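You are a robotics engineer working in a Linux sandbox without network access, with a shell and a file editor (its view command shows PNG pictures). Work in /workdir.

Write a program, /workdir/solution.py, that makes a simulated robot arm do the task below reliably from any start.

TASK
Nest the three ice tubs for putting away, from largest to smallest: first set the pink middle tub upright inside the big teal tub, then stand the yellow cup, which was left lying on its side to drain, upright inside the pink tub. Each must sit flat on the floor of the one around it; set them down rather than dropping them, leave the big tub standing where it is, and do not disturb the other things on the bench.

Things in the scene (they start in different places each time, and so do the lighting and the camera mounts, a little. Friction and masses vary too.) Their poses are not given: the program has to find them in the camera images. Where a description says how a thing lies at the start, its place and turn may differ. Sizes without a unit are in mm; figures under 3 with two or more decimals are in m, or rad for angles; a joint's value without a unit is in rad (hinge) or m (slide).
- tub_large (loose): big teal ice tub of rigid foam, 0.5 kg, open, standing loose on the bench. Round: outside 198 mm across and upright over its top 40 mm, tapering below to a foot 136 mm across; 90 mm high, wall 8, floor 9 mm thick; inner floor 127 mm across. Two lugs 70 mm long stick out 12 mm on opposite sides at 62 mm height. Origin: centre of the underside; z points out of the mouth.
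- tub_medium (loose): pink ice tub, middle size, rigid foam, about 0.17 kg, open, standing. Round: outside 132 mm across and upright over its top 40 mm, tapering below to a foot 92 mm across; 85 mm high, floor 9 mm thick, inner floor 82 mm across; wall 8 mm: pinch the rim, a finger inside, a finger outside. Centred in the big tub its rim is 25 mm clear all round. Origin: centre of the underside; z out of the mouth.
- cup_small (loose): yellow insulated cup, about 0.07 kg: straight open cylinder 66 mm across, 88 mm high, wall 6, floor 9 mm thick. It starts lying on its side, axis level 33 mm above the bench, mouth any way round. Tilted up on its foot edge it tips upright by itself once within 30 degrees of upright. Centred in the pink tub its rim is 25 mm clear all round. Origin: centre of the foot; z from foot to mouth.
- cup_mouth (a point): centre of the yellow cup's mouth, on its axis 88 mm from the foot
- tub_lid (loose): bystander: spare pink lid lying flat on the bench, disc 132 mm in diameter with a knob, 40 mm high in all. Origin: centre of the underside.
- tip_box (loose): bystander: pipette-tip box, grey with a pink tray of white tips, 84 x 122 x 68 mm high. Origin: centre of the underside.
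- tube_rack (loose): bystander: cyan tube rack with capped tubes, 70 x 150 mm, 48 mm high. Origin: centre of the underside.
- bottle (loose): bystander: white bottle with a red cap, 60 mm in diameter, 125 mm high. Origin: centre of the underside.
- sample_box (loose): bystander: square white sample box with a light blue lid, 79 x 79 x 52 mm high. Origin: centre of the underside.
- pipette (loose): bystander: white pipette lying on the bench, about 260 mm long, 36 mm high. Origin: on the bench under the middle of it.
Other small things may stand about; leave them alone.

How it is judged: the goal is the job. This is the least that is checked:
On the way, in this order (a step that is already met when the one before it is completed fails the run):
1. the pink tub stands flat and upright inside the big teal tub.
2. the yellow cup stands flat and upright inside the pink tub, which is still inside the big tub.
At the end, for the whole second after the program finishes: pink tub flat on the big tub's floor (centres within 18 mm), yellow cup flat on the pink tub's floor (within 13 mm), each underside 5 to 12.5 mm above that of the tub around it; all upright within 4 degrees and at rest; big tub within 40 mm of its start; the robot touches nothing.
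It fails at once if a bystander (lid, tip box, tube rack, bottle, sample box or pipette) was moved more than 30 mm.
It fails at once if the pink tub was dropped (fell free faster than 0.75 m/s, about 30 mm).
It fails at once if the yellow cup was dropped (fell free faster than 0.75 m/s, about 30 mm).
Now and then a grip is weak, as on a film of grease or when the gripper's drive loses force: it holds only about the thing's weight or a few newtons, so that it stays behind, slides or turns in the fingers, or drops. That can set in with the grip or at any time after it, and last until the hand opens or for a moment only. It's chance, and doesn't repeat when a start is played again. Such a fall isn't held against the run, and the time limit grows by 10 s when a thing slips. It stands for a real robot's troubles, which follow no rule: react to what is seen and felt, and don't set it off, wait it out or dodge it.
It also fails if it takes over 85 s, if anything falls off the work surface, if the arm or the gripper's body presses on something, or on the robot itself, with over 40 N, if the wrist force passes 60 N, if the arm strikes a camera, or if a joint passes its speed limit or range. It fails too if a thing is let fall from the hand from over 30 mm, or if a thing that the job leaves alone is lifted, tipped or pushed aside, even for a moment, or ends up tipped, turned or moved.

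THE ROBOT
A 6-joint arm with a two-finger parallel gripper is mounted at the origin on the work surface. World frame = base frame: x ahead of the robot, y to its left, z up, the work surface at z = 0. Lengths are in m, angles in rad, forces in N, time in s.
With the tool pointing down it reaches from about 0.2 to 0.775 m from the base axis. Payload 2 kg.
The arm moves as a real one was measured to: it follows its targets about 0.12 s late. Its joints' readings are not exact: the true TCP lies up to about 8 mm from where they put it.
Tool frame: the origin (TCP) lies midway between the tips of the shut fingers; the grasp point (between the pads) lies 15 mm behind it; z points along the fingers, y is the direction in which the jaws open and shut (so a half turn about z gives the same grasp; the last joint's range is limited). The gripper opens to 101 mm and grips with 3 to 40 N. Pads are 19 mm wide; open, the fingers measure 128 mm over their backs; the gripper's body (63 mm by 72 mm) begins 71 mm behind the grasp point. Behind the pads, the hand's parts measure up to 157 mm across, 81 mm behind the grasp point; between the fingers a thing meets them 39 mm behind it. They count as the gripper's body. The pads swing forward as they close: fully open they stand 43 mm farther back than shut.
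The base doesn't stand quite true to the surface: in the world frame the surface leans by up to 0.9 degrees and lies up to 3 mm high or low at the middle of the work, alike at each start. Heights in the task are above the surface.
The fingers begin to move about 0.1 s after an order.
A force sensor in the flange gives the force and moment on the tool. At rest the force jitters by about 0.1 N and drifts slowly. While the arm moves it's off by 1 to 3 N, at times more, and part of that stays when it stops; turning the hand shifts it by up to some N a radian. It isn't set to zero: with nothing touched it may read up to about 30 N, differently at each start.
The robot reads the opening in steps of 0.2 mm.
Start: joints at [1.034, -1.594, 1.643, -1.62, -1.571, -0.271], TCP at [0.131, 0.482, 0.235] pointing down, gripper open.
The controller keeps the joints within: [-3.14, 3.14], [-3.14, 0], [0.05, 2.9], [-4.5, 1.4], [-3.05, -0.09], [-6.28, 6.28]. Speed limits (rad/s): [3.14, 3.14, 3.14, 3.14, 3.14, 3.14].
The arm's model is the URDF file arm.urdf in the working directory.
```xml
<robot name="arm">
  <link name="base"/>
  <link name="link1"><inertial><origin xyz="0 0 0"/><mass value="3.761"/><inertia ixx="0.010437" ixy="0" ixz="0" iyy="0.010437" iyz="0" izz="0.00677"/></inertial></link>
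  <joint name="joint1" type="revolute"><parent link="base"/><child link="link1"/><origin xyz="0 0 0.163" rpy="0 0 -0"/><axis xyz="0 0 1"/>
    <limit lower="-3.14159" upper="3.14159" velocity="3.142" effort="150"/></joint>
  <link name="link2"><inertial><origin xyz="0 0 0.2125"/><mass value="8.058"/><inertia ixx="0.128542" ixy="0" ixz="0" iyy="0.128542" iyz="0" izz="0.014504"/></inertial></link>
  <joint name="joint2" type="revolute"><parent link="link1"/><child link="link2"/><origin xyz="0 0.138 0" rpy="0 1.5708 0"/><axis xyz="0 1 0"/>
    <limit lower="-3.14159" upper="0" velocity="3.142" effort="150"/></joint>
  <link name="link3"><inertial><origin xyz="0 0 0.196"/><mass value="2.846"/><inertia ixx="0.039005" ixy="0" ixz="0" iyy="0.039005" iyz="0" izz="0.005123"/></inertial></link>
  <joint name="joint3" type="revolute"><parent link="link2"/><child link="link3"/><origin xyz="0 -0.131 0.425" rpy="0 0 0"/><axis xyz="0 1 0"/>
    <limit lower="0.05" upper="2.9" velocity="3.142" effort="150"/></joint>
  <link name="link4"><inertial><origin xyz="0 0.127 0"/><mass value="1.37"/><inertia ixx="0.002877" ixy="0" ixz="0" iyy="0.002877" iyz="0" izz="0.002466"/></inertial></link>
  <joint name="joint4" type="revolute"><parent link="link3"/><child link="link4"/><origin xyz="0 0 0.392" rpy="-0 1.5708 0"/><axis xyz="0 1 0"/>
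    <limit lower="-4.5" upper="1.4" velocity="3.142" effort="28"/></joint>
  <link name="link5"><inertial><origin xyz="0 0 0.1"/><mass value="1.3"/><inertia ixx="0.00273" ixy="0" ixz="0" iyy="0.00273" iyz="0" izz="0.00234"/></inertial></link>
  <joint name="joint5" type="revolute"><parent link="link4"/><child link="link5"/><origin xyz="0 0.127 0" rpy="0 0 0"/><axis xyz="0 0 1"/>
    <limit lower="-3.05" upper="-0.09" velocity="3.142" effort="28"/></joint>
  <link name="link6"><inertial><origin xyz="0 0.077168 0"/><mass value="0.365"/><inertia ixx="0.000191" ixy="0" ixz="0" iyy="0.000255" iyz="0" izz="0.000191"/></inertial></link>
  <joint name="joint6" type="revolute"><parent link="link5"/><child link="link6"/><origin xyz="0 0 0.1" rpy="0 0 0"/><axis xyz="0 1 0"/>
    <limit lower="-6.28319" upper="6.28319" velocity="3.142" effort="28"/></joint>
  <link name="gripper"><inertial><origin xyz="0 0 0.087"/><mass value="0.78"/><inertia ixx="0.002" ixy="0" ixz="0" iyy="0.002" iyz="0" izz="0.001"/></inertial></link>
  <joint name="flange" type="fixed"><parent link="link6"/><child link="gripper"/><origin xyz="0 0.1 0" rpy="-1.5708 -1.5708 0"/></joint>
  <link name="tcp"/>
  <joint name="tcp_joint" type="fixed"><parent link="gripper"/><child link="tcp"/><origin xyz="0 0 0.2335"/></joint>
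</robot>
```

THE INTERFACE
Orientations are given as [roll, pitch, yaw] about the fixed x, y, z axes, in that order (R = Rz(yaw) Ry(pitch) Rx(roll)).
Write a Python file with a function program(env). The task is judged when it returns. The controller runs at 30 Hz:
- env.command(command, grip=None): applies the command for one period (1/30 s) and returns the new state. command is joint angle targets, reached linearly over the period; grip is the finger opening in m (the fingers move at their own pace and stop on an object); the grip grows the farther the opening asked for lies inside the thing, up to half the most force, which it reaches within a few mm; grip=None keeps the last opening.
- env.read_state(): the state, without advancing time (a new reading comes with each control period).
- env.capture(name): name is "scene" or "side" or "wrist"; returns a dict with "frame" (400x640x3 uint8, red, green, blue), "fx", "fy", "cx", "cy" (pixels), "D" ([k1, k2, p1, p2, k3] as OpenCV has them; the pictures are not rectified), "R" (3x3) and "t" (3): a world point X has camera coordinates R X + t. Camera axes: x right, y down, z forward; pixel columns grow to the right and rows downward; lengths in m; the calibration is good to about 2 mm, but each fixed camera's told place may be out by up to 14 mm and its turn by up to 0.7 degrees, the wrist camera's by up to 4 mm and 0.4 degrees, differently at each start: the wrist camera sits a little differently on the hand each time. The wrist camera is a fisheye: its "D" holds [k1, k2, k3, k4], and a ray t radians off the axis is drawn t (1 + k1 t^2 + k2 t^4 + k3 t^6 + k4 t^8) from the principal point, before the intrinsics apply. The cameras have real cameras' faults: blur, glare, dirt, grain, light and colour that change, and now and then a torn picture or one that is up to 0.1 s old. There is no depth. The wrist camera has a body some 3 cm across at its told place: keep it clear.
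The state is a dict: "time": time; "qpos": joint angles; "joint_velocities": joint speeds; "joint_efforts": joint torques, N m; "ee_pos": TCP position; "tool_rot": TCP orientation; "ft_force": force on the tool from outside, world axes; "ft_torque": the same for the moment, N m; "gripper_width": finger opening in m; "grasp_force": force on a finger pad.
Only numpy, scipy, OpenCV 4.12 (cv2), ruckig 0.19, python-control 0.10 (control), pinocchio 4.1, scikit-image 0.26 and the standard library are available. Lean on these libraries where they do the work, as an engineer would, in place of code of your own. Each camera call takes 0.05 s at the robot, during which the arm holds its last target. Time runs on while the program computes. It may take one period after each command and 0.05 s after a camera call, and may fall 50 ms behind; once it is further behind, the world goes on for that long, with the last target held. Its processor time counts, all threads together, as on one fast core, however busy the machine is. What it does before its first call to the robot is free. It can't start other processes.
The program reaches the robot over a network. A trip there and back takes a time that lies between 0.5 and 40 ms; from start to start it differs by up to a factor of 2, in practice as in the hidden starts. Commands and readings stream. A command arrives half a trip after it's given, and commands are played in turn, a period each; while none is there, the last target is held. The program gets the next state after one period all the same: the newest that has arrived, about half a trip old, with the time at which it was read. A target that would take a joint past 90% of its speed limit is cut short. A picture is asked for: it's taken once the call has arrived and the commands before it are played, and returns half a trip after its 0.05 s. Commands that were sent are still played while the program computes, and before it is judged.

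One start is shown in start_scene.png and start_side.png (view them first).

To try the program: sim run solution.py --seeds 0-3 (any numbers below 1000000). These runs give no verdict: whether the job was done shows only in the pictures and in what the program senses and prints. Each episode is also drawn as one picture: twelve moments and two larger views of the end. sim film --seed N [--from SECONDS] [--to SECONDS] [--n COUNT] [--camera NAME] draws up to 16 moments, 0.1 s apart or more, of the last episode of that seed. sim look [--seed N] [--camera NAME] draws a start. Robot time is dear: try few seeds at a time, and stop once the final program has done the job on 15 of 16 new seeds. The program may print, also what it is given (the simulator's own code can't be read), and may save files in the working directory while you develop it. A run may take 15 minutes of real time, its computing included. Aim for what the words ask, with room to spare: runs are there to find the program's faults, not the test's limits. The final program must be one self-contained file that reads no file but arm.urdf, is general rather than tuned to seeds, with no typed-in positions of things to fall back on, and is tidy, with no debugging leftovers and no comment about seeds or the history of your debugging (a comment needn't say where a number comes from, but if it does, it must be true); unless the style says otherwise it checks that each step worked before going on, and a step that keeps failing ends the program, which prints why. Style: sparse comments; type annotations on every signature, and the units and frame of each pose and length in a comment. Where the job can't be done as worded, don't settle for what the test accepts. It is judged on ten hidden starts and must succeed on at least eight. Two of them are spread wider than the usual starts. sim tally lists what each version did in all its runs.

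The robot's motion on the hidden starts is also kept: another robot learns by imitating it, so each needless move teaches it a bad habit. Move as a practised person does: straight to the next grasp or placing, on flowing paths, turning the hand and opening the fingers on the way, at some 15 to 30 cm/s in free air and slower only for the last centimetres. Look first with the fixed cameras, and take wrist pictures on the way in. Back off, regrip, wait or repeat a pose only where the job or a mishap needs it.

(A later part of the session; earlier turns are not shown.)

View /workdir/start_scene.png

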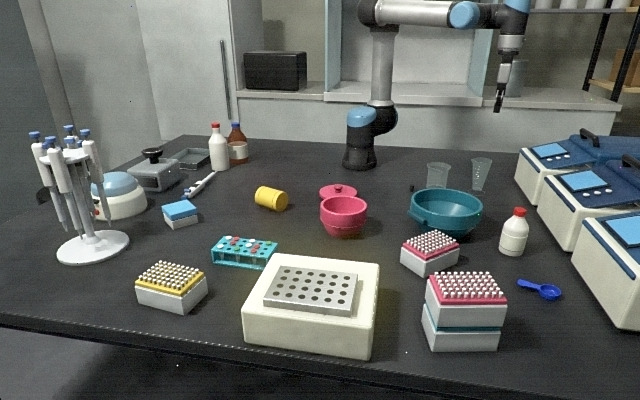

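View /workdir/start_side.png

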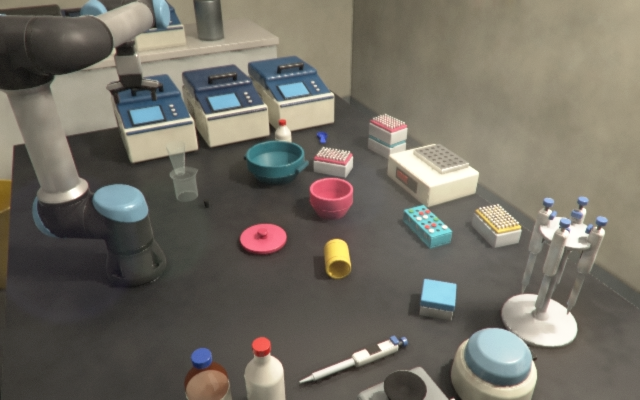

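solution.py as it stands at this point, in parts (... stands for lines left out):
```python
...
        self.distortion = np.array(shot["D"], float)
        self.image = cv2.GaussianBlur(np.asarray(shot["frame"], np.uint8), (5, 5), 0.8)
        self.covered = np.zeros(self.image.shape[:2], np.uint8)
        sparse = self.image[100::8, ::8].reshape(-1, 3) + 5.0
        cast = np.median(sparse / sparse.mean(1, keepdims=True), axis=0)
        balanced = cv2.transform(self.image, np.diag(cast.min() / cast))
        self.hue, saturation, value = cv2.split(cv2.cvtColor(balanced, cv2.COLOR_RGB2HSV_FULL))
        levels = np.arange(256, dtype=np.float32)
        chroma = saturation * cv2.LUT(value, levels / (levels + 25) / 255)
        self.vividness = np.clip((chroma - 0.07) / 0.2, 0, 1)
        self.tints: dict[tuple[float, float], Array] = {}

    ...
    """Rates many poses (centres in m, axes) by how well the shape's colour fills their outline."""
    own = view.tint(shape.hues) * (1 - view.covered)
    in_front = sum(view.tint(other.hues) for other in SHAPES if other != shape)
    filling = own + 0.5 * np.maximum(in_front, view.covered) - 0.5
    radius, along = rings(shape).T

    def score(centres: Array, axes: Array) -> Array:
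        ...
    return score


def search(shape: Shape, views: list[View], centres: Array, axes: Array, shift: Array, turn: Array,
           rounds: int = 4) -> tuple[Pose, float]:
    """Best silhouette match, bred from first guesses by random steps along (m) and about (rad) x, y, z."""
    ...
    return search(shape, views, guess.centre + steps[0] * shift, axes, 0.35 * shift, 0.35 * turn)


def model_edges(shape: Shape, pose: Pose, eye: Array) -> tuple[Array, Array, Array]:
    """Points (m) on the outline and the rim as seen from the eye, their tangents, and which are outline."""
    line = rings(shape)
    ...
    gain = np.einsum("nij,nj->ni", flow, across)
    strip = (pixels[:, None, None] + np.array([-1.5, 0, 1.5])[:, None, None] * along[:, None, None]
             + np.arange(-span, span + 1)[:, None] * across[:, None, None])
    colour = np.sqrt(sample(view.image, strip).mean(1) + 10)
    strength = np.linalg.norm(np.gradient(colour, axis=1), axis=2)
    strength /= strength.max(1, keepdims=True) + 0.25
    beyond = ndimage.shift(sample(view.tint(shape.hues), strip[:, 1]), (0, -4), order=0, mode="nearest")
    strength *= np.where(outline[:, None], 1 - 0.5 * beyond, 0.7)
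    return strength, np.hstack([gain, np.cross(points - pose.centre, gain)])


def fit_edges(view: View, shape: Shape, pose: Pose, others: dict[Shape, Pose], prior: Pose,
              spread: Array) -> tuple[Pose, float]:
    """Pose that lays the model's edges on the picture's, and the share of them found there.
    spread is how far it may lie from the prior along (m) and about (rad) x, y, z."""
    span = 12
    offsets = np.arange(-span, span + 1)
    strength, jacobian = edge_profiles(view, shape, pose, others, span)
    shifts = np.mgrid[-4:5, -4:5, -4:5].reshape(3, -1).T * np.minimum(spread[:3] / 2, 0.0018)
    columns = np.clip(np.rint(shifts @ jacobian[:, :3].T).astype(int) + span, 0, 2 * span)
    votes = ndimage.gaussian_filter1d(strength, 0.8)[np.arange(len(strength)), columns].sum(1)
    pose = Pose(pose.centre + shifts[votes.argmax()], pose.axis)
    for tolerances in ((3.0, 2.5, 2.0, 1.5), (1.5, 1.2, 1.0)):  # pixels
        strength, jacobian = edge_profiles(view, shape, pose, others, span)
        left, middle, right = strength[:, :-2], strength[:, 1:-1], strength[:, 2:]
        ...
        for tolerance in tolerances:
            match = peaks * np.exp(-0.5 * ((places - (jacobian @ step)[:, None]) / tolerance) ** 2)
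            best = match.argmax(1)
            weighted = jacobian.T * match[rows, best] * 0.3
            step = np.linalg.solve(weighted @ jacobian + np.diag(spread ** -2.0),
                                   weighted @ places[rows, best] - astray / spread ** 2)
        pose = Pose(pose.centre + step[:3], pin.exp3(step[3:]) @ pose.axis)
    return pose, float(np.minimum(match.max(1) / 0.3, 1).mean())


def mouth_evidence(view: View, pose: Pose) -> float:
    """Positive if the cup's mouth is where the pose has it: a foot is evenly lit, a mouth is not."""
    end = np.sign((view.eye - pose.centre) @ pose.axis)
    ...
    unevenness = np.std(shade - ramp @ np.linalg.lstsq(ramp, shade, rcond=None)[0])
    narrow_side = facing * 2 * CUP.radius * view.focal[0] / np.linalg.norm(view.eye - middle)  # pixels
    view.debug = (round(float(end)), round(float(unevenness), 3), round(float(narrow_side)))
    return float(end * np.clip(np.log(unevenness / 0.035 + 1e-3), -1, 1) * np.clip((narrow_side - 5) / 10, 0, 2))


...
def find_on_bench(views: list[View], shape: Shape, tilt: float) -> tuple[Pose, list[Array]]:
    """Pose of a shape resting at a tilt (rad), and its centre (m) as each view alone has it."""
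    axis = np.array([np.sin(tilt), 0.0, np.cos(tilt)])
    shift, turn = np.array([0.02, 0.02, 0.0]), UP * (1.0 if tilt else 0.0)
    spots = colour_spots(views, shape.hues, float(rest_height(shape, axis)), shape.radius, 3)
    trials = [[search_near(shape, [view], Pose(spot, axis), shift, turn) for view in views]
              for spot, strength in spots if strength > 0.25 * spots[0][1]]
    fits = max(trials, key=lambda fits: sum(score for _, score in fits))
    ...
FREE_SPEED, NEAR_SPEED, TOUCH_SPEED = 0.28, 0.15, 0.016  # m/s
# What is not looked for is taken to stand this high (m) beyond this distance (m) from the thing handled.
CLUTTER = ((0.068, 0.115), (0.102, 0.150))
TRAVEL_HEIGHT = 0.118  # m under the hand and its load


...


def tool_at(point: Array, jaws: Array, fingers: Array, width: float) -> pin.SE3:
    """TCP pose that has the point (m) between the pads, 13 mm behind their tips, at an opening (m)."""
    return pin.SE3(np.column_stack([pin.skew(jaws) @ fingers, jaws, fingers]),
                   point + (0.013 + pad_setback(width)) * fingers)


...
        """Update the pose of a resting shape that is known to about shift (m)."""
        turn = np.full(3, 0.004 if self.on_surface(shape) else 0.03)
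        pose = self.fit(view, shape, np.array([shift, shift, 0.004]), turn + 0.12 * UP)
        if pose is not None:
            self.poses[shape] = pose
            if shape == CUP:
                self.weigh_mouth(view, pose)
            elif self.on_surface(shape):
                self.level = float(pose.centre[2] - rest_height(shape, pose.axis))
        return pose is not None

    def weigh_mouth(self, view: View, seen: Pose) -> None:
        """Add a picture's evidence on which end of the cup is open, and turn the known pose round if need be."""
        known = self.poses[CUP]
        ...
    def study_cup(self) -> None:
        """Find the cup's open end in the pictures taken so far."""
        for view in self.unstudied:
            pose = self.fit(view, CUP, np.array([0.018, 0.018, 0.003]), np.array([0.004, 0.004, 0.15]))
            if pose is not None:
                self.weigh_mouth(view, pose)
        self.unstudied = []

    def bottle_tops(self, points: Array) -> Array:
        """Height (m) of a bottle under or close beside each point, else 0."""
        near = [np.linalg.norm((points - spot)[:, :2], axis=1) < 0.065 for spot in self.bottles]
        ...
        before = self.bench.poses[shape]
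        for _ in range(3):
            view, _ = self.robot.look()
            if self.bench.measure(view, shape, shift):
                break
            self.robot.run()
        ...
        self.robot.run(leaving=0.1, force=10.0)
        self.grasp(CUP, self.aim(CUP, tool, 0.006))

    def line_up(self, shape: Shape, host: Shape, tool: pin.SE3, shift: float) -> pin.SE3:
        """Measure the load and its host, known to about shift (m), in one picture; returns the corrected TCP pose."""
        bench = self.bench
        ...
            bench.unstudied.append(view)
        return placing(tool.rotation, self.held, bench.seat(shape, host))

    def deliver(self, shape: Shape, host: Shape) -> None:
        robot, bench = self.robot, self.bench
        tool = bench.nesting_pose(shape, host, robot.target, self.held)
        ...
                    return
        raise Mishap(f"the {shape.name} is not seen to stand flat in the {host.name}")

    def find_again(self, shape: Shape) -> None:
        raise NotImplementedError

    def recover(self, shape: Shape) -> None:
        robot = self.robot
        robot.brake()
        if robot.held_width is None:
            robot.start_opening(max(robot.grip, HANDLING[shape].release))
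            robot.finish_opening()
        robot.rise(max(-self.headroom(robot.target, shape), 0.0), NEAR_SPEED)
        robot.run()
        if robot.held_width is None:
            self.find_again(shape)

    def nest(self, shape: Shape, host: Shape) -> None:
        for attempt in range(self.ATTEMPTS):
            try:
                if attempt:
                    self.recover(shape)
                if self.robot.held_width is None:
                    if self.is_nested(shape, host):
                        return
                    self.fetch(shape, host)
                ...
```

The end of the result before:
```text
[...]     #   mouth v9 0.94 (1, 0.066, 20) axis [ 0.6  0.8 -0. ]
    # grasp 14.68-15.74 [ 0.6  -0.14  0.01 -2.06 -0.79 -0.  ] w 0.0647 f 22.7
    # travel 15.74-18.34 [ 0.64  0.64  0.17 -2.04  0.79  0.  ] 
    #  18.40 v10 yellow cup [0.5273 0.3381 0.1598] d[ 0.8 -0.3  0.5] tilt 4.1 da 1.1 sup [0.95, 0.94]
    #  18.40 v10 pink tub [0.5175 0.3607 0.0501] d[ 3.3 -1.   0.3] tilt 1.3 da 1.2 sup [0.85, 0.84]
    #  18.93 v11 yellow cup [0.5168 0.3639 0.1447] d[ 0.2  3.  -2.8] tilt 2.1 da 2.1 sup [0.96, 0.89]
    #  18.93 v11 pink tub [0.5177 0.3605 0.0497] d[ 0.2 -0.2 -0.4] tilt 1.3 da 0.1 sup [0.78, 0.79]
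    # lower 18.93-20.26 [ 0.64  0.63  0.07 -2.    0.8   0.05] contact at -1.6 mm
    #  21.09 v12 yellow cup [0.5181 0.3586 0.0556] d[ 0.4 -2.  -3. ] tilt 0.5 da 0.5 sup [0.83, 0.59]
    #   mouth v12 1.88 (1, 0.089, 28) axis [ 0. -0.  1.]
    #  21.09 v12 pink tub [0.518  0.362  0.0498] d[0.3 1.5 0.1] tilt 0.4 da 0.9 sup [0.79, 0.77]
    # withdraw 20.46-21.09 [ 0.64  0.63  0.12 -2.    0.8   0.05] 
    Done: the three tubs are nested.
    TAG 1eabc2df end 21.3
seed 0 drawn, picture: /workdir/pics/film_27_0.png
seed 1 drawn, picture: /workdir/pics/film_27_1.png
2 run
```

```bash
cd /workdir; cat > show.py <<'E'
import sys,pickle
from solution import *
SH={s.name:s for s in SHAPES}
ims=[]
for a in sys.argv[1:]:
    sd,_,sel=a.partition(':');L,C,F,ev=pickle.load(open(f'data/s{sd}.pkl','rb'))
    for i in ([int(x) for x in sel.split(',')] if sel else range(3,len(C))):
        n,c,st=C[i];v=View(c,n=='wrist');im=np.array(c['frame'])[:,:,::-1].copy()
        for f in F:
            if f[0]==i:
                v.eye=f[7];P,T,O=model_edges(SH[f[1]],Pose(*f[2]),v.eye)
                for u in v.project(P):cv2.circle(im,tuple(np.rint(u*8).astype(int).tolist()),5,(0,255,0) if f[3]>.5 else (255,0,0),-1,cv2.LINE_AA,3)
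        cv2.putText(im,f'{sd}:{i} t={st["time"]:.1f}',(5,20),0,.6,(0,160,255),2);ims.append(im)
while len(ims)%3:ims.append(ims[0]*0)
cv2.imwrite('m.png',np.vstack([np.hstack(ims[i:i+3]) for i in range(0,len(ims),3)]))
E
python show.py 0:3,4 1 2>&1
```

View /workdir/m.png

View /workdir/pics/film_27_1.png

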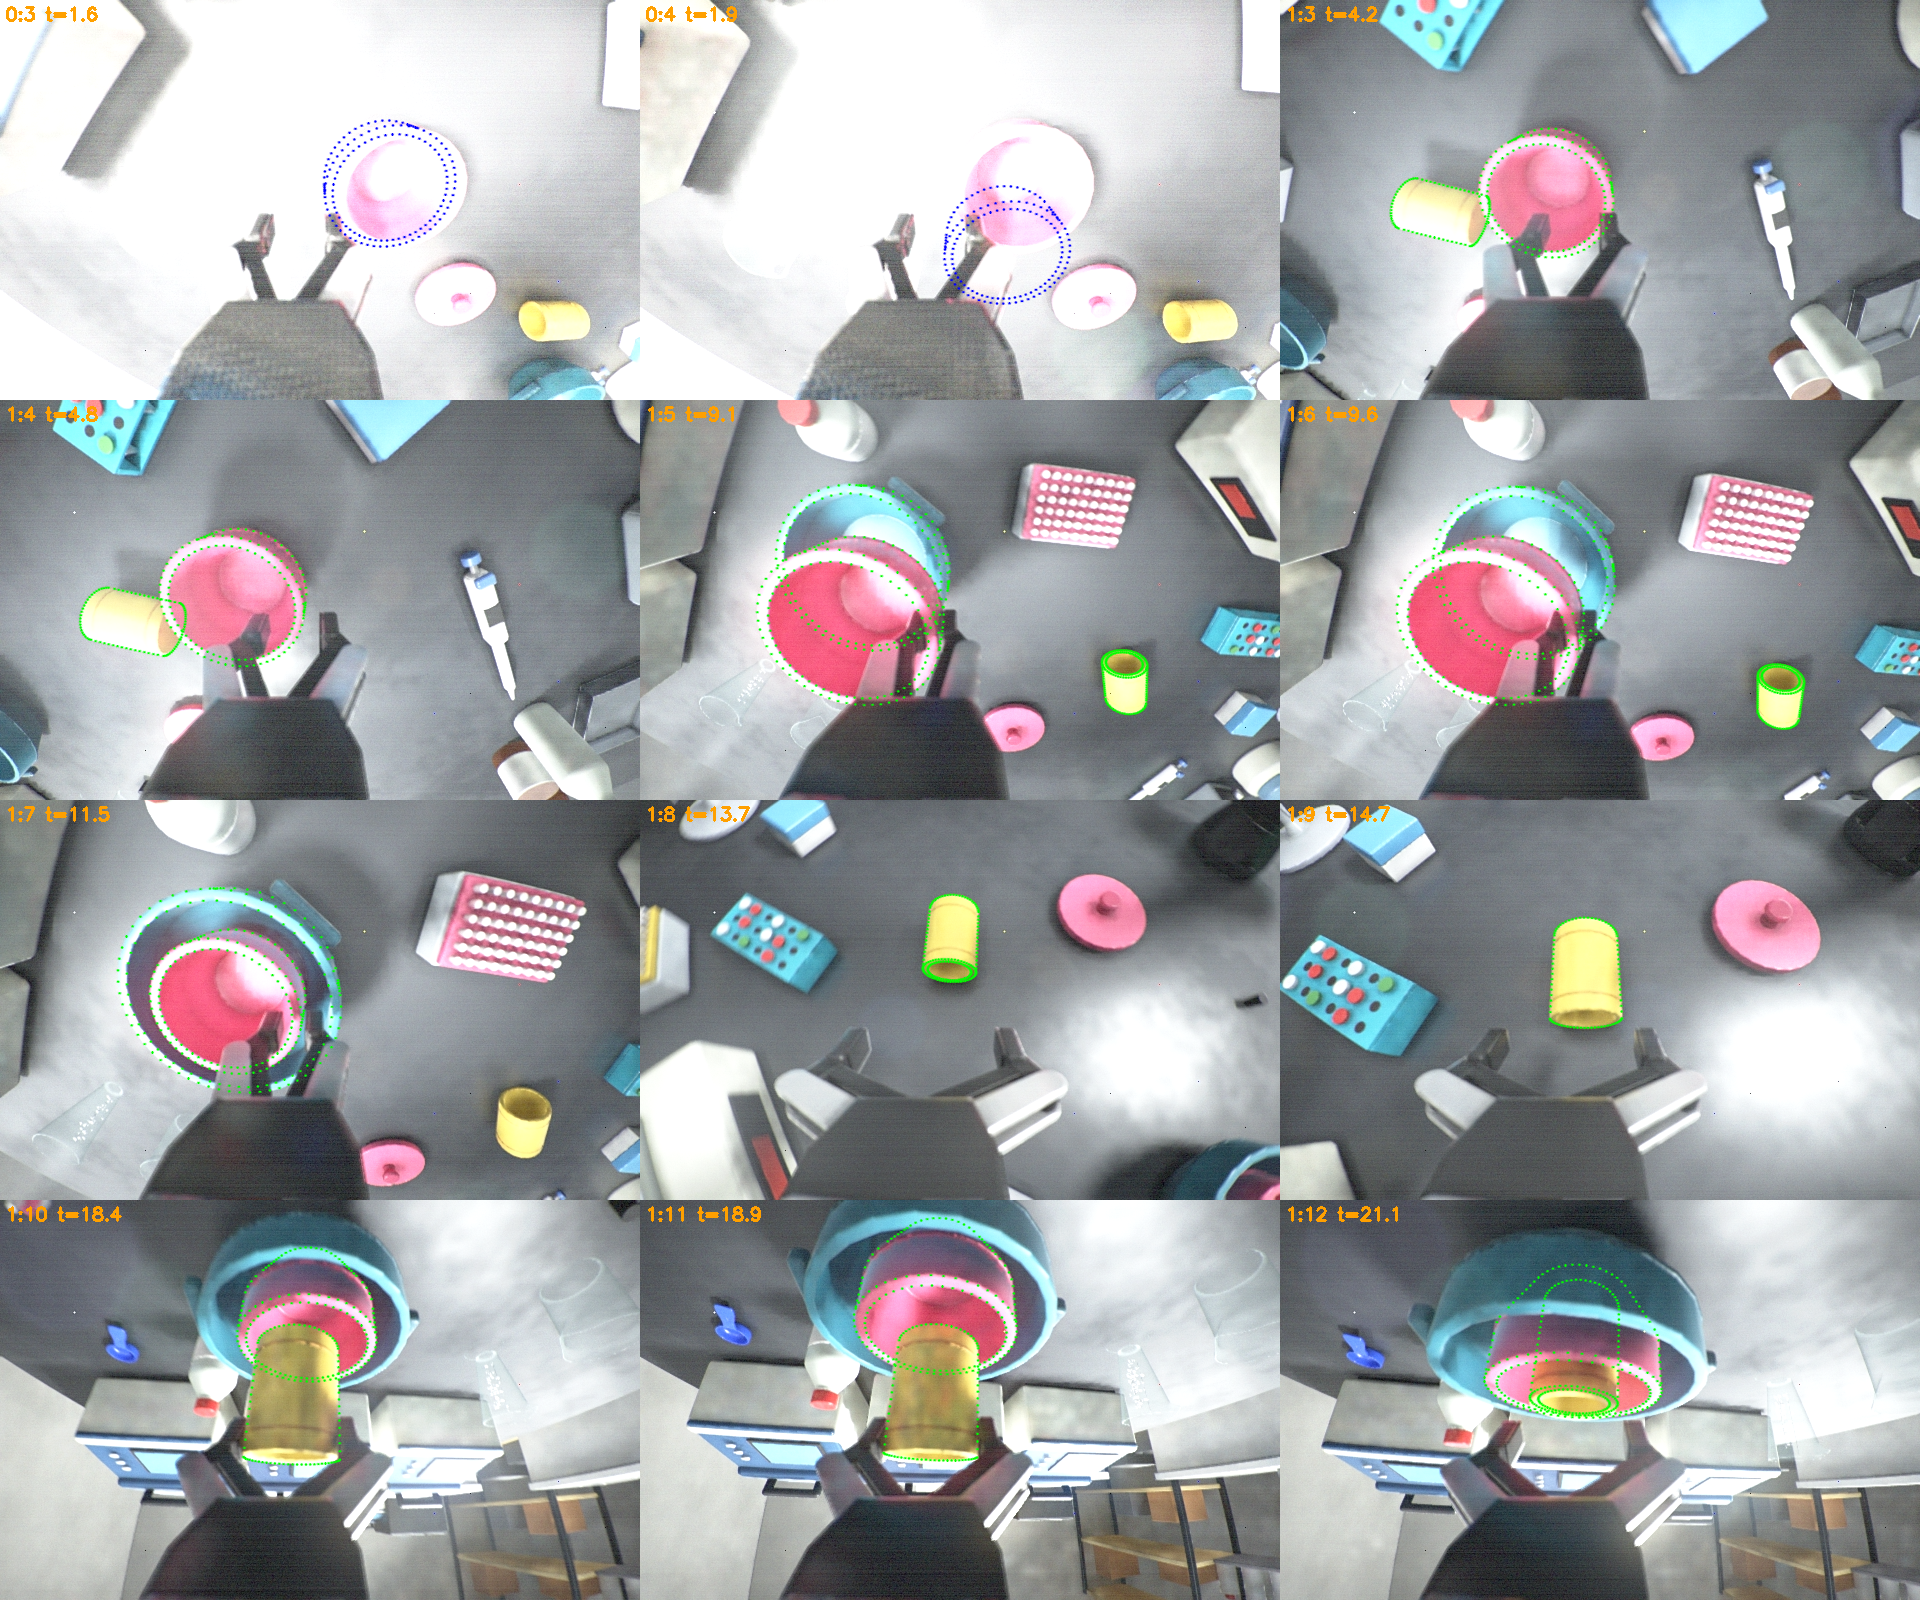

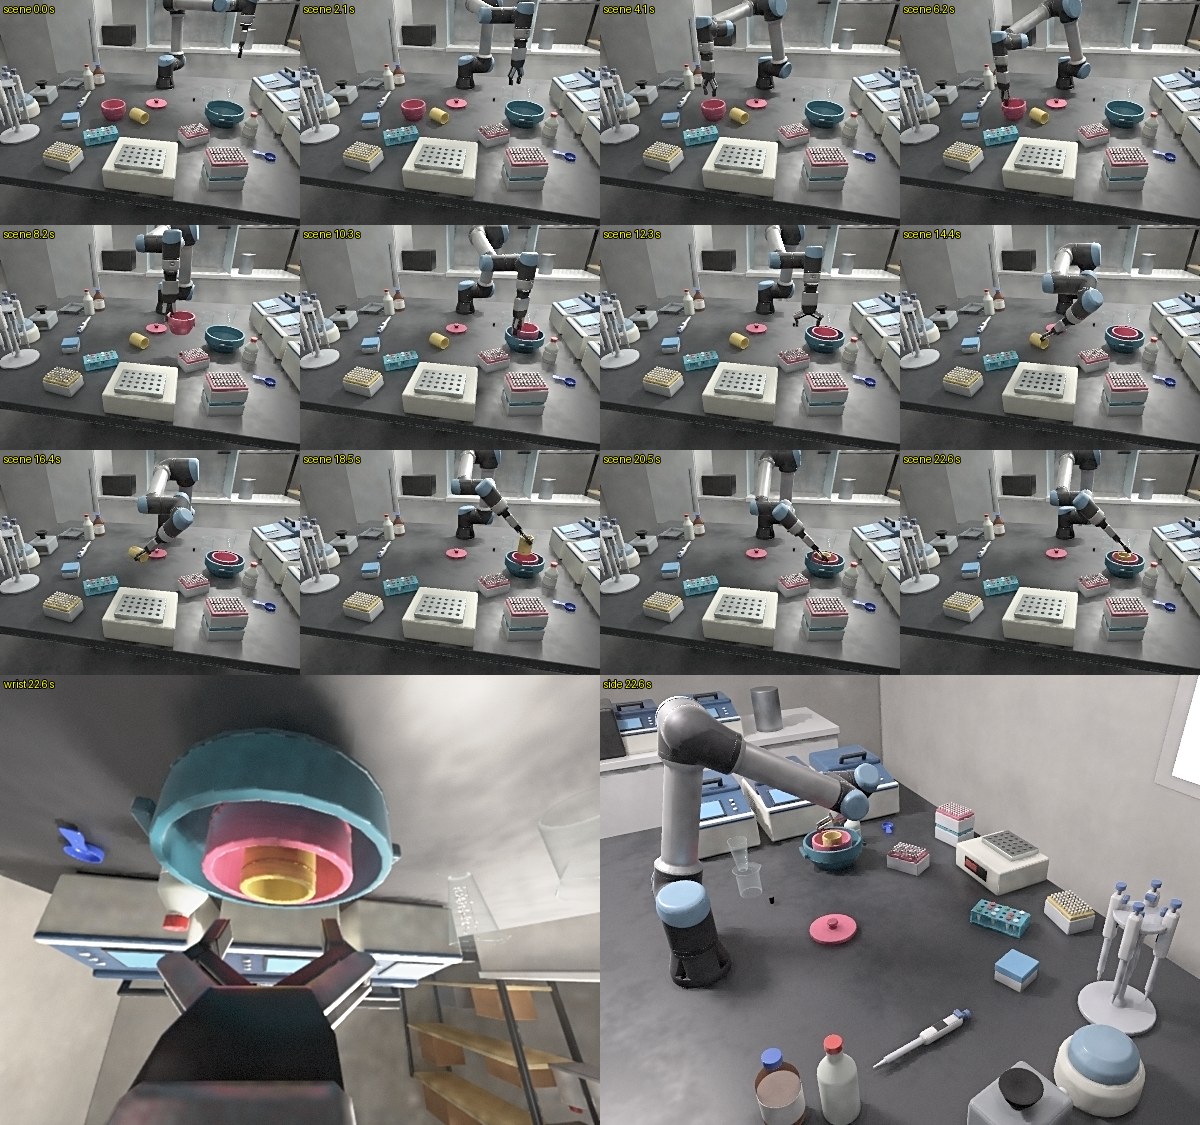

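```bash
cd /workdir; cat > ed.py <<'E'
def sub(f,*pairs):
    s=open(f).read()
    for a,b in zip(pairs[::2],pairs[1::2]):
        assert s.count(a)==1,(s.count(a),a)
        s=s.replace(a,b)
    open(f,'w').write(s)
def between(f,a,b,new):
    s=open(f).read();i=s.index(a);j=s.index(b,i);open(f,'w').write(s[:i]+new+s[j:])
E
python - <<'E' 2>&1
from ed import *
f='src/p1.py'
sub(f,'''        sparse = self.image''','''        self.burnt = cv2.inRange(self.image, (238, 238, 238), (255, 255, 255)) // 255
        sparse = self.image''',
'''        chroma = saturation * cv2.LUT(value, levels / (levels + 25) / 255)
''','''        clipping_gain = np.interp(levels, [225, 250], [1, 1.7]).astype(np.float32)
        chroma = saturation * cv2.LUT(value, clipping_gain * levels / (levels + 25) / 255)
''',
'''    filling = own + 0.5 * np.maximum(in_front, view.covered) - 0.5
''','''    filling = np.maximum(own, 0.5 * np.maximum(in_front, view.covered | view.burnt)) - 0.5
''',
'''    colour = np.sqrt(sample(view.image, strip).mean(1) + 10)
    strength = np.linalg.norm(np.gradient(colour, axis=1), axis=2)
    strength /= strength.max(1, keepdims=True) + 0.25
''','''    strength = np.linalg.norm(np.gradient(sample(view.image, strip).mean(1), axis=1), axis=2)
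    strength /= strength.max(1, keepdims=True) + np.percentile(strength, 40) + 1.5
''',
"spread: Array) -> tuple[Pose, float]:\n    \"\"\"Pose that lays the model's edges on the picture's, and the share of them found there.\n    spread is how far it may lie from the prior along (m) and about (rad) x, y, z.\"\"\"",
"spread: Array) -> tuple[Pose, float]:\n    \"\"\"Pose that lays the model's edges on the picture's, and the share of them found there.\"\"\"",
"np.minimum(spread[:3] / 2, 0.0018)","np.minimum(np.linalg.norm(spread[:3], axis=1) / 2, 0.0018)",
"    for tolerances in","    stiffness = np.linalg.inv(spread @ spread.T)\n    for tolerances in",
'''            step = np.linalg.solve(weighted @ jacobian + np.diag(spread ** -2.0),
                                   weighted @ places[rows, best] - astray / spread ** 2)
''','''            step = np.linalg.solve(weighted @ jacobian + stiffness, weighted @ places[rows, best] - stiffness @ astray)
''',"match[rows, best] * 0.3","match[rows, best] * 0.15",
'''    shift, turn = np.array([0.02, 0.02, 0.0]), UP * (1.0 if tilt else 0.0)
''','''    spread = spread_of(0.02, 0.0, 0.0, 1.0)
''',"Pose(spot, axis), shift, turn)","Pose(spot, axis), spread)",
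"unevenness / 0.035","unevenness / 0.045")
between(f,"def search(","def model_edges",'''def spread_of(across: float, up: float, tilt: float, turn: float) -> Array:
    """Uncertainty of a pose: each column is one likely error, as shift (m) and turn (rad) along x, y, z."""
    return np.diag([across, across, up, tilt, tilt, turn])


def search(shape: Shape, views: list[View], centres: Array, axes: Array, spread: Array,
           rounds: int) -> tuple[Pose, float]:
    """Best silhouette match, bred from first guesses (centres in m) by random steps that shrink from the spread."""
    rng = np.random.default_rng(0)
    scorers = [silhouette_scorer(view, shape) for view in views]
    for scale in [*np.geomspace(1, 0.25, rounds - 1), 0.0]:
        centres[:, 2] = np.maximum(centres[:, 2], rest_height(shape, axes) - 0.012)
        scores = sum(score(centres, axes) for score in scorers) / len(views)
        parents = np.repeat(np.argsort(-scores)[:12], 12)
        steps = scale * rng.standard_normal((len(parents), 6)) @ spread.T
        steps[::12] = 0
        centres = centres[parents] + steps[:, :3]
        axes = Rotation.from_rotvec(steps[:, 3:]).apply(axes[parents])
    return Pose(centres[0], axes[0]), float(scores.max())


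def search_near(shape: Shape, views: list[View], guess: Pose, spread: Array) -> tuple[Pose, float]:
    steps = np.random.default_rng(1).standard_normal((200, 6)) @ spread.T
    steps[0] = 0
    axes = Rotation.from_rotvec(steps[:, 3:]).apply(guess.axis)
    return search(shape, views, guess.centre + steps[:, :3], axes, 0.35 * spread, 4)


def search_any_way_up(shape: Shape, views: list[View], place: Array) -> tuple[Pose, float]:
    """Best match in any attitude about a place (m)."""
    shifts, axes = np.random.default_rng(2).standard_normal((2, 900, 3))
    return search(shape, views, place + 0.016 * shifts, unit(axes), spread_of(0.006, 0.006, 0.2, 0.2), 9)


''')
f='src/p2.py'
between(f,"    def fit(","    def weigh_mouth",'''    def fit(self, view: View, shape: Shape, spread: Array) -> Pose | None:
        """The shape's pose in a picture, if it is seen within the spread of the known one."""
        prior, others = self.poses[shape], self.others(shape)
        rough, _ = search_near(shape, [view], prior, spread)
        fits = [fit_edges(view, shape, start, others, prior, spread) for start in (prior, rough)]
        if 0.1 < max(support for _, support in fits) < 0.6:
            starts = [Pose(prior.centre + spread[:3, :3] @ step, prior.axis) for step in spokes(UP, 6)]
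            fits += [fit_edges(view, shape, start, others, prior, spread) for start in starts]
        pose, support = max(fits, key=lambda fit: fit[1])
        return pose if support > 0.5 else None

    def measure(self, view: View, shape: Shape, shift: float) -> bool:
        """Update the pose of a resting shape that is known to about shift (m)."""
        pose = self.fit(view, shape, spread_of(shift, 0.004, 0.004 if self.on_surface(shape) else 0.03, 0.12))
        if pose is not None:
            self.poses[shape] = pose
            if shape == CUP:
                self.weigh_mouth(view, pose)
            elif self.on_surface(shape):
                self.level = float(pose.centre[2] - rest_height(shape, pose.axis))
        return pose is not None

    def locate(self, view: View, shape: Shape, shift: float, landmarks: list[Shape]) -> bool:
        """Measure the shape or, if glare hides it, correct its place by that of a landmark."""
        if self.measure(view, shape, shift):
            return True
        known = self.poses[shape]
        if not in_glare(view, shape, known):
            return False
        for landmark in sorted(landmarks, key=lambda other: np.linalg.norm(self.poses[other].centre - known.centre)):
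            before = self.poses[landmark].centre
            if self.measure(view, landmark, shift):
                self.poses[shape] = Pose(known.centre + self.poses[landmark].centre - before, known.axis)
                break
        return True

''')
sub('src/p1.py',"def mouth_evidence",'''def in_glare(view: View, shape: Shape, pose: Pose) -> bool:
    points, _, _ = model_edges(shape, pose, view.eye)
    return bool(sample(view.burnt, view.project(points)).mean() > 0.25)


def mouth_evidence''')
sub(f,"np.array([0.018, 0.018, 0.003]), np.array([0.004, 0.004, 0.15]))","spread_of(0.018, 0.003, 0.004, 0.15))",
"if self.bench.measure(view, shape, shift):","if self.bench.locate(view, shape, shift, list(self.bench.others(shape))):",
'''            if pose is not None:
                self.weigh_mouth(view, pose)
        self.unstudied''','''            if pose is not None:
                self.poses[CUP] = Pose(self.poses[CUP].centre, unit(self.poses[CUP].axis + pose.axis * [1, 1, 0]))
                self.weigh_mouth(view, pose)
        self.unstudied''')
between(f,"    def line_up","    def deliver",'''    def measure_load(self, view: View, tool: pin.SE3, shape: Shape) -> bool:
        """Update how the shape sits in the hand, from a picture taken at a TCP pose."""
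        bench = self.bench
        bench.poses[shape] = expected = self.held.moved(tool)
        pads = tool.act(-(PAD_DEPTH + pad_setback(HANDLING[shape].held)) * UP)
        for slide, swing in ((0.003, 0.03), (0.008, 0.5)):  # m, rad; it swings most easily about the jaws' line
            turns = tool.rotation * swing * ([0.15, 1.0, 0.15] if shape == CUP else [0.6, 1.0, 0.3])
            spread = np.block([[slide * np.eye(3), pin.skew(pads - expected.centre) @ turns], [np.zeros((3, 3)), turns]])
            load = bench.fit(view, shape, spread)
            if load is not None:
                bench.poses[shape], self.held = load, load.moved(tool.inverse())
                return True
        return in_glare(view, shape, expected)

    def line_up(self, shape: Shape, host: Shape, tool: pin.SE3, shift: float) -> pin.SE3:
        """Measure the load and its host, known to about shift (m), in one picture; returns the corrected TCP pose."""
        bench = self.bench
        landmarks = [other for other in SHAPES if other not in (shape, host)]
        for _ in range(3):
            view, seen_from = self.robot.look()
            if self.measure_load(view, seen_from, shape) and bench.locate(view, host, shift, landmarks):
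                break
            self.robot.run()
        else:
            raise Mishap(f"the {shape.name} and the {host.name} cannot both be made out")
        if shape == PINK:
            bench.unstudied.append(view)
        return placing(tool.rotation, self.held, bench.seat(shape, host))

''')
between(f,"    def find_again","    def recover",'''    def find_again(self, shape: Shape) -> None:
        """Find a shape that may have fallen anywhere and any way up."""
        robot, bench = self.robot, self.bench
        views = bench.fixed_views() + [robot.look()[0]]
        spots = [spot for spot, _ in colour_spots(views[:2], shape.hues, 0.05, shape.radius, 2)]
        places = spots + [bench.poses[shape].centre, bench.poses[TEAL].centre + 0.02 * UP]
        pose, _ = max((search_any_way_up(shape, views, place) for place in places), key=lambda fit: fit[1])
        if np.linalg.norm((pose.centre - robot.target.translation)[:2]) > 0.1 or views[2].eye[2] < 0.22:
            above = to_station(pin.SE3(robot.target.rotation, pose.centre), robot.goal[3])
            above[3:] = robot.goal[3], 0.0, 0.0
            above[0] = np.clip(above[0], 0.25, 0.74)
            self.travel(to_pose(above), UP, shape)
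            robot.run()
        for _ in range(12):
            views = bench.fixed_views() + [robot.look()[0]]
            before, pose = pose, search_any_way_up(shape, views, pose.centre)[0]
            if np.linalg.norm(pose.centre - before.centre) < 0.006:
                break
        bench.adopt(shape, pose, views)

''')
sub(f,"    def bottle_tops",'''    def adopt(self, shape: Shape, rough: Pose, views: list[View]) -> None:
        """Take a rough pose found after a mishap and refine it in the last of the views, the wrist's."""
        wrist = views[-1]
        self.poses[shape] = rough
        for other in self.others(shape):
            self.measure(wrist, other, 0.010)
        tilt = angle_between(rough.axis, UP)
        stable = min((0.0, shape.lying_tilt, np.pi), key=lambda angle: abs(angle - tilt))
        axis = np.sin(stable) * unit(rough.axis * [1, 1, 0]) + np.cos(stable) * UP
        if self.on_surface(shape):
            guesses = [(self.resting(shape, rough.centre, axis), spread_of(0.008, 0.003, 0.004, 0.2))]
        else:
            seat = self.seat(shape, SHAPES[SHAPES.index(shape) - 1])
            guesses = [(seat, spread_of(0.008, 0.002, 0.01, 0.01))]
        guesses.append((rough, spread_of(0.006, 0.006, 0.15, 0.15)))
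        fits = [fit_edges(wrist, shape, search_near(shape, [wrist], guess, spread)[0], self.others(shape), guess, spread)
                for guess, spread in guesses]
        self.poses[shape] = fits[0][0] if fits[0][1] > fits[1][1] - 0.08 else fits[1][0]
        if shape == CUP:
            if self.poses[CUP].axis[2] < 0:
                self.poses[CUP] = Pose(self.poses[CUP].centre, -self.poses[CUP].axis)
            self.mouth_belief = 0.0
            for view in views:
                self.weigh_mouth(view, self.fit(view, CUP, spread_of(0.008, 0.003, 0.03, 0.03)) or self.poses[CUP])

    def bottle_tops''',
'''between the pads, 13 mm behind their tips, at an opening (m)."""''','''between the pads at an opening (m)."""''',
"point + (0.013 + pad","point + (PAD_DEPTH + pad",
"TRAVEL_HEIGHT = 0.118","PAD_DEPTH = 0.013  # m behind the fingertips at which things are held\nTRAVEL_HEIGHT = 0.118")
E
cat src/p1.py src/p2.py > solution.py
cat > refit.py <<'E'
import sys,pickle,time
from solution import *
import solution as S
np.set_printoptions(precision=1,suppress=True,linewidth=200)
SH={s.name:s for s in SHAPES};sup=[];fe=S.fit_edges
def f2(*a):
    r=fe(*a);sup.append(r);return r
S.fit_edges=f2
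for sd in sys.argv[1:]:
    L,C,F,ev=pickle.load(open(f'data/s{sd}.pkl','rb'));G=[]
    for i,n,p,q,pr,a,oth,eye in F:
        nm,c,st=C[i];v=View(c,nm=='wrist');v.eye=eye
        if nm=='wrist':
            v0=View(C[0][1],True);s0=C[0][2];m=pin.SE3(pin.rpy.rpyToMatrix(np.array(s0['tool_rot'])),np.array(s0['ee_pos'])).actInv(pin.SE3(v0.rotation.T,v0.eye))
            v.cover([transformed(m.inverse(),x) for x in hand_parts(min(st['gripper_width'],.101))])
        b=Bench.__new__(Bench);b.poses={SH[k]:Pose(*x) for k,x in oth.items()};b.poses[SH[n]]=Pose(*pr)
        sup.clear();t=time.process_time();b.fit(v,SH[n],a[0] if len(a)==1 else np.diag(np.r_[a[0],a[1]]));t=time.process_time()-t
        P,Q=max(sup,key=lambda f:f[1]);G.append((i,n,tuple(P),Q,pr,a,oth,eye))
        print(sd,i,n,f'{q:.2f}',(P.centre-p[0])*1e3,(P.centre-pr[0])*1e3,[round(x[1],2) for x in sup],f'{t*1e3:.0f}ms')
    pickle.dump((L,C,G,ev),open(f'data/sr{sd}.pkl','wb'))
E
OMP_NUM_THREADS=1 python refit.py 0 1 2>&1
```

```text
0 3 pink tub 0.19 [  8.9 -12.1  -2.3] [ 14.8 -10.   -3.5] [0.25, 0.53, 0.54, 0.28, 0.24, 0.16, 0.17, 0.53] 58ms
0 4 pink tub 0.23 [57.  39.3 -6. ] [14.2 -9.4 -3. ] [0.24, 0.25, 0.53, 0.23, 0.17, 0.17, 0.22, 0.52] 54ms
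0 5 pink tub 0.21 [65.7 28.8 -5.6] [14.2 -9.4 -3. ] [0.23, 0.24, 0.54, 0.25, 0.22, 0.18, 0.23, 0.53] 51ms
1 3 pink tub 0.83 [-0.2  0.1 -0.1] [-6.3  5.1  0.1] [0.85, 0.86] 18ms
1 4 pink tub 0.87 [-0.1  0.1 -0. ] [-0.   0.4 -0.7] [0.89, 0.88] 21ms
1 5 pink tub 0.79 [-0.  -0.   0.2] [-1.2 -0.5  0.9] [0.81, 0.36] 18ms
1 5 teal tub 0.77 [-0.  -0.1  0.5] [-3.4  8.9 -1.1] [0.74, 0.77] 18ms
1 6 pink tub 0.79 [-0.1 -0.   0.2] [ 0.3 -0.   0.4] [0.83, 0.34] 17ms
1 6 teal tub 0.78 [-0.1 -0.1  0.3] [ 0.2  0.2 -0.7] [0.8, 0.8] 17ms
1 1 yellow cup 0.93 [1.2 0.4 0.8] [11.8  6.6 -1.7] [0.92, 0.92] 18ms
1 2 yellow cup 0.81 [-0.3 -0.7  0.1] [ -6.7 -13.5  -1. ] [0.81, 0.81] 13ms
1 0 yellow cup 0.93 [-0.2  1.   0.4] [ -1.2 -13.4  -0.4] [0.89, 0.85] 17ms
1 3 yellow cup 0.89 [ 0.  -0.1  0. ] [-5.9  5.5 -0.8] [0.9, 0.91] 17ms
1 4 yellow cup 0.76 [-0.1 -0.4  0.3] [-5.9  5.8 -1.3] [0.75, 0.77] 16ms
1 5 yellow cup 0.73 [-0.2 -0.9 -0.7] [-9.5 -2.3 -0.1] [0.74, 0.74] 19ms
1 6 yellow cup 0.75 [-0.1 -0.8 -0.6] [-9.4 -3.2 -0.2] [0.77, 0.77] 18ms
1 7 pink tub 0.91 [-0.   0.1 -0.1] [-1.6  0.5 -1.7] [0.91, 0.91] 18ms
1 7 teal tub 0.77 [-0.1  0.   0. ] [-0.2  0.3 -1.2] [0.78, 0.75] 17ms
1 8 yellow cup 0.85 [-0.3 -0.5 -0.8] [-1.3 -1.2 -0.4] [0.85, 0.85] 21ms
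1 9 yellow cup 1.00 [-0.1 -0.2 -0.3] [-0.7 -1.1 -2.3] [1.0, 1.0] 17ms
1 10 yellow cup 0.95 [ 0.   0.2 -0.1] [ 0.8 -0.1  0.5] [0.97, 0.96] 14ms
1 10 pink tub 0.85 [-0.   0.6 -0.2] [ 3.2 -0.3  0. ] [0.86, 0.87] 20ms
1 11 yellow cup 0.96 [ 0.  -0.6  0.5] [ 0.2  2.4 -2.3] [0.97, 0.97] 15ms
1 11 pink tub 0.79 [-0.1  0.5 -0.1] [ 0.1  0.3 -0.5] [0.79, 0.79] 18ms
1 12 yellow cup 0.83 [0.3 2.2 4.6] [0.7 0.2 1.6] [0.96, 0.6] 16ms
1 12 pink tub 0.79 [-0.2  0.3 -0.3] [ 0.1  1.7 -0.2] [0.81, 0.82] 16ms
```

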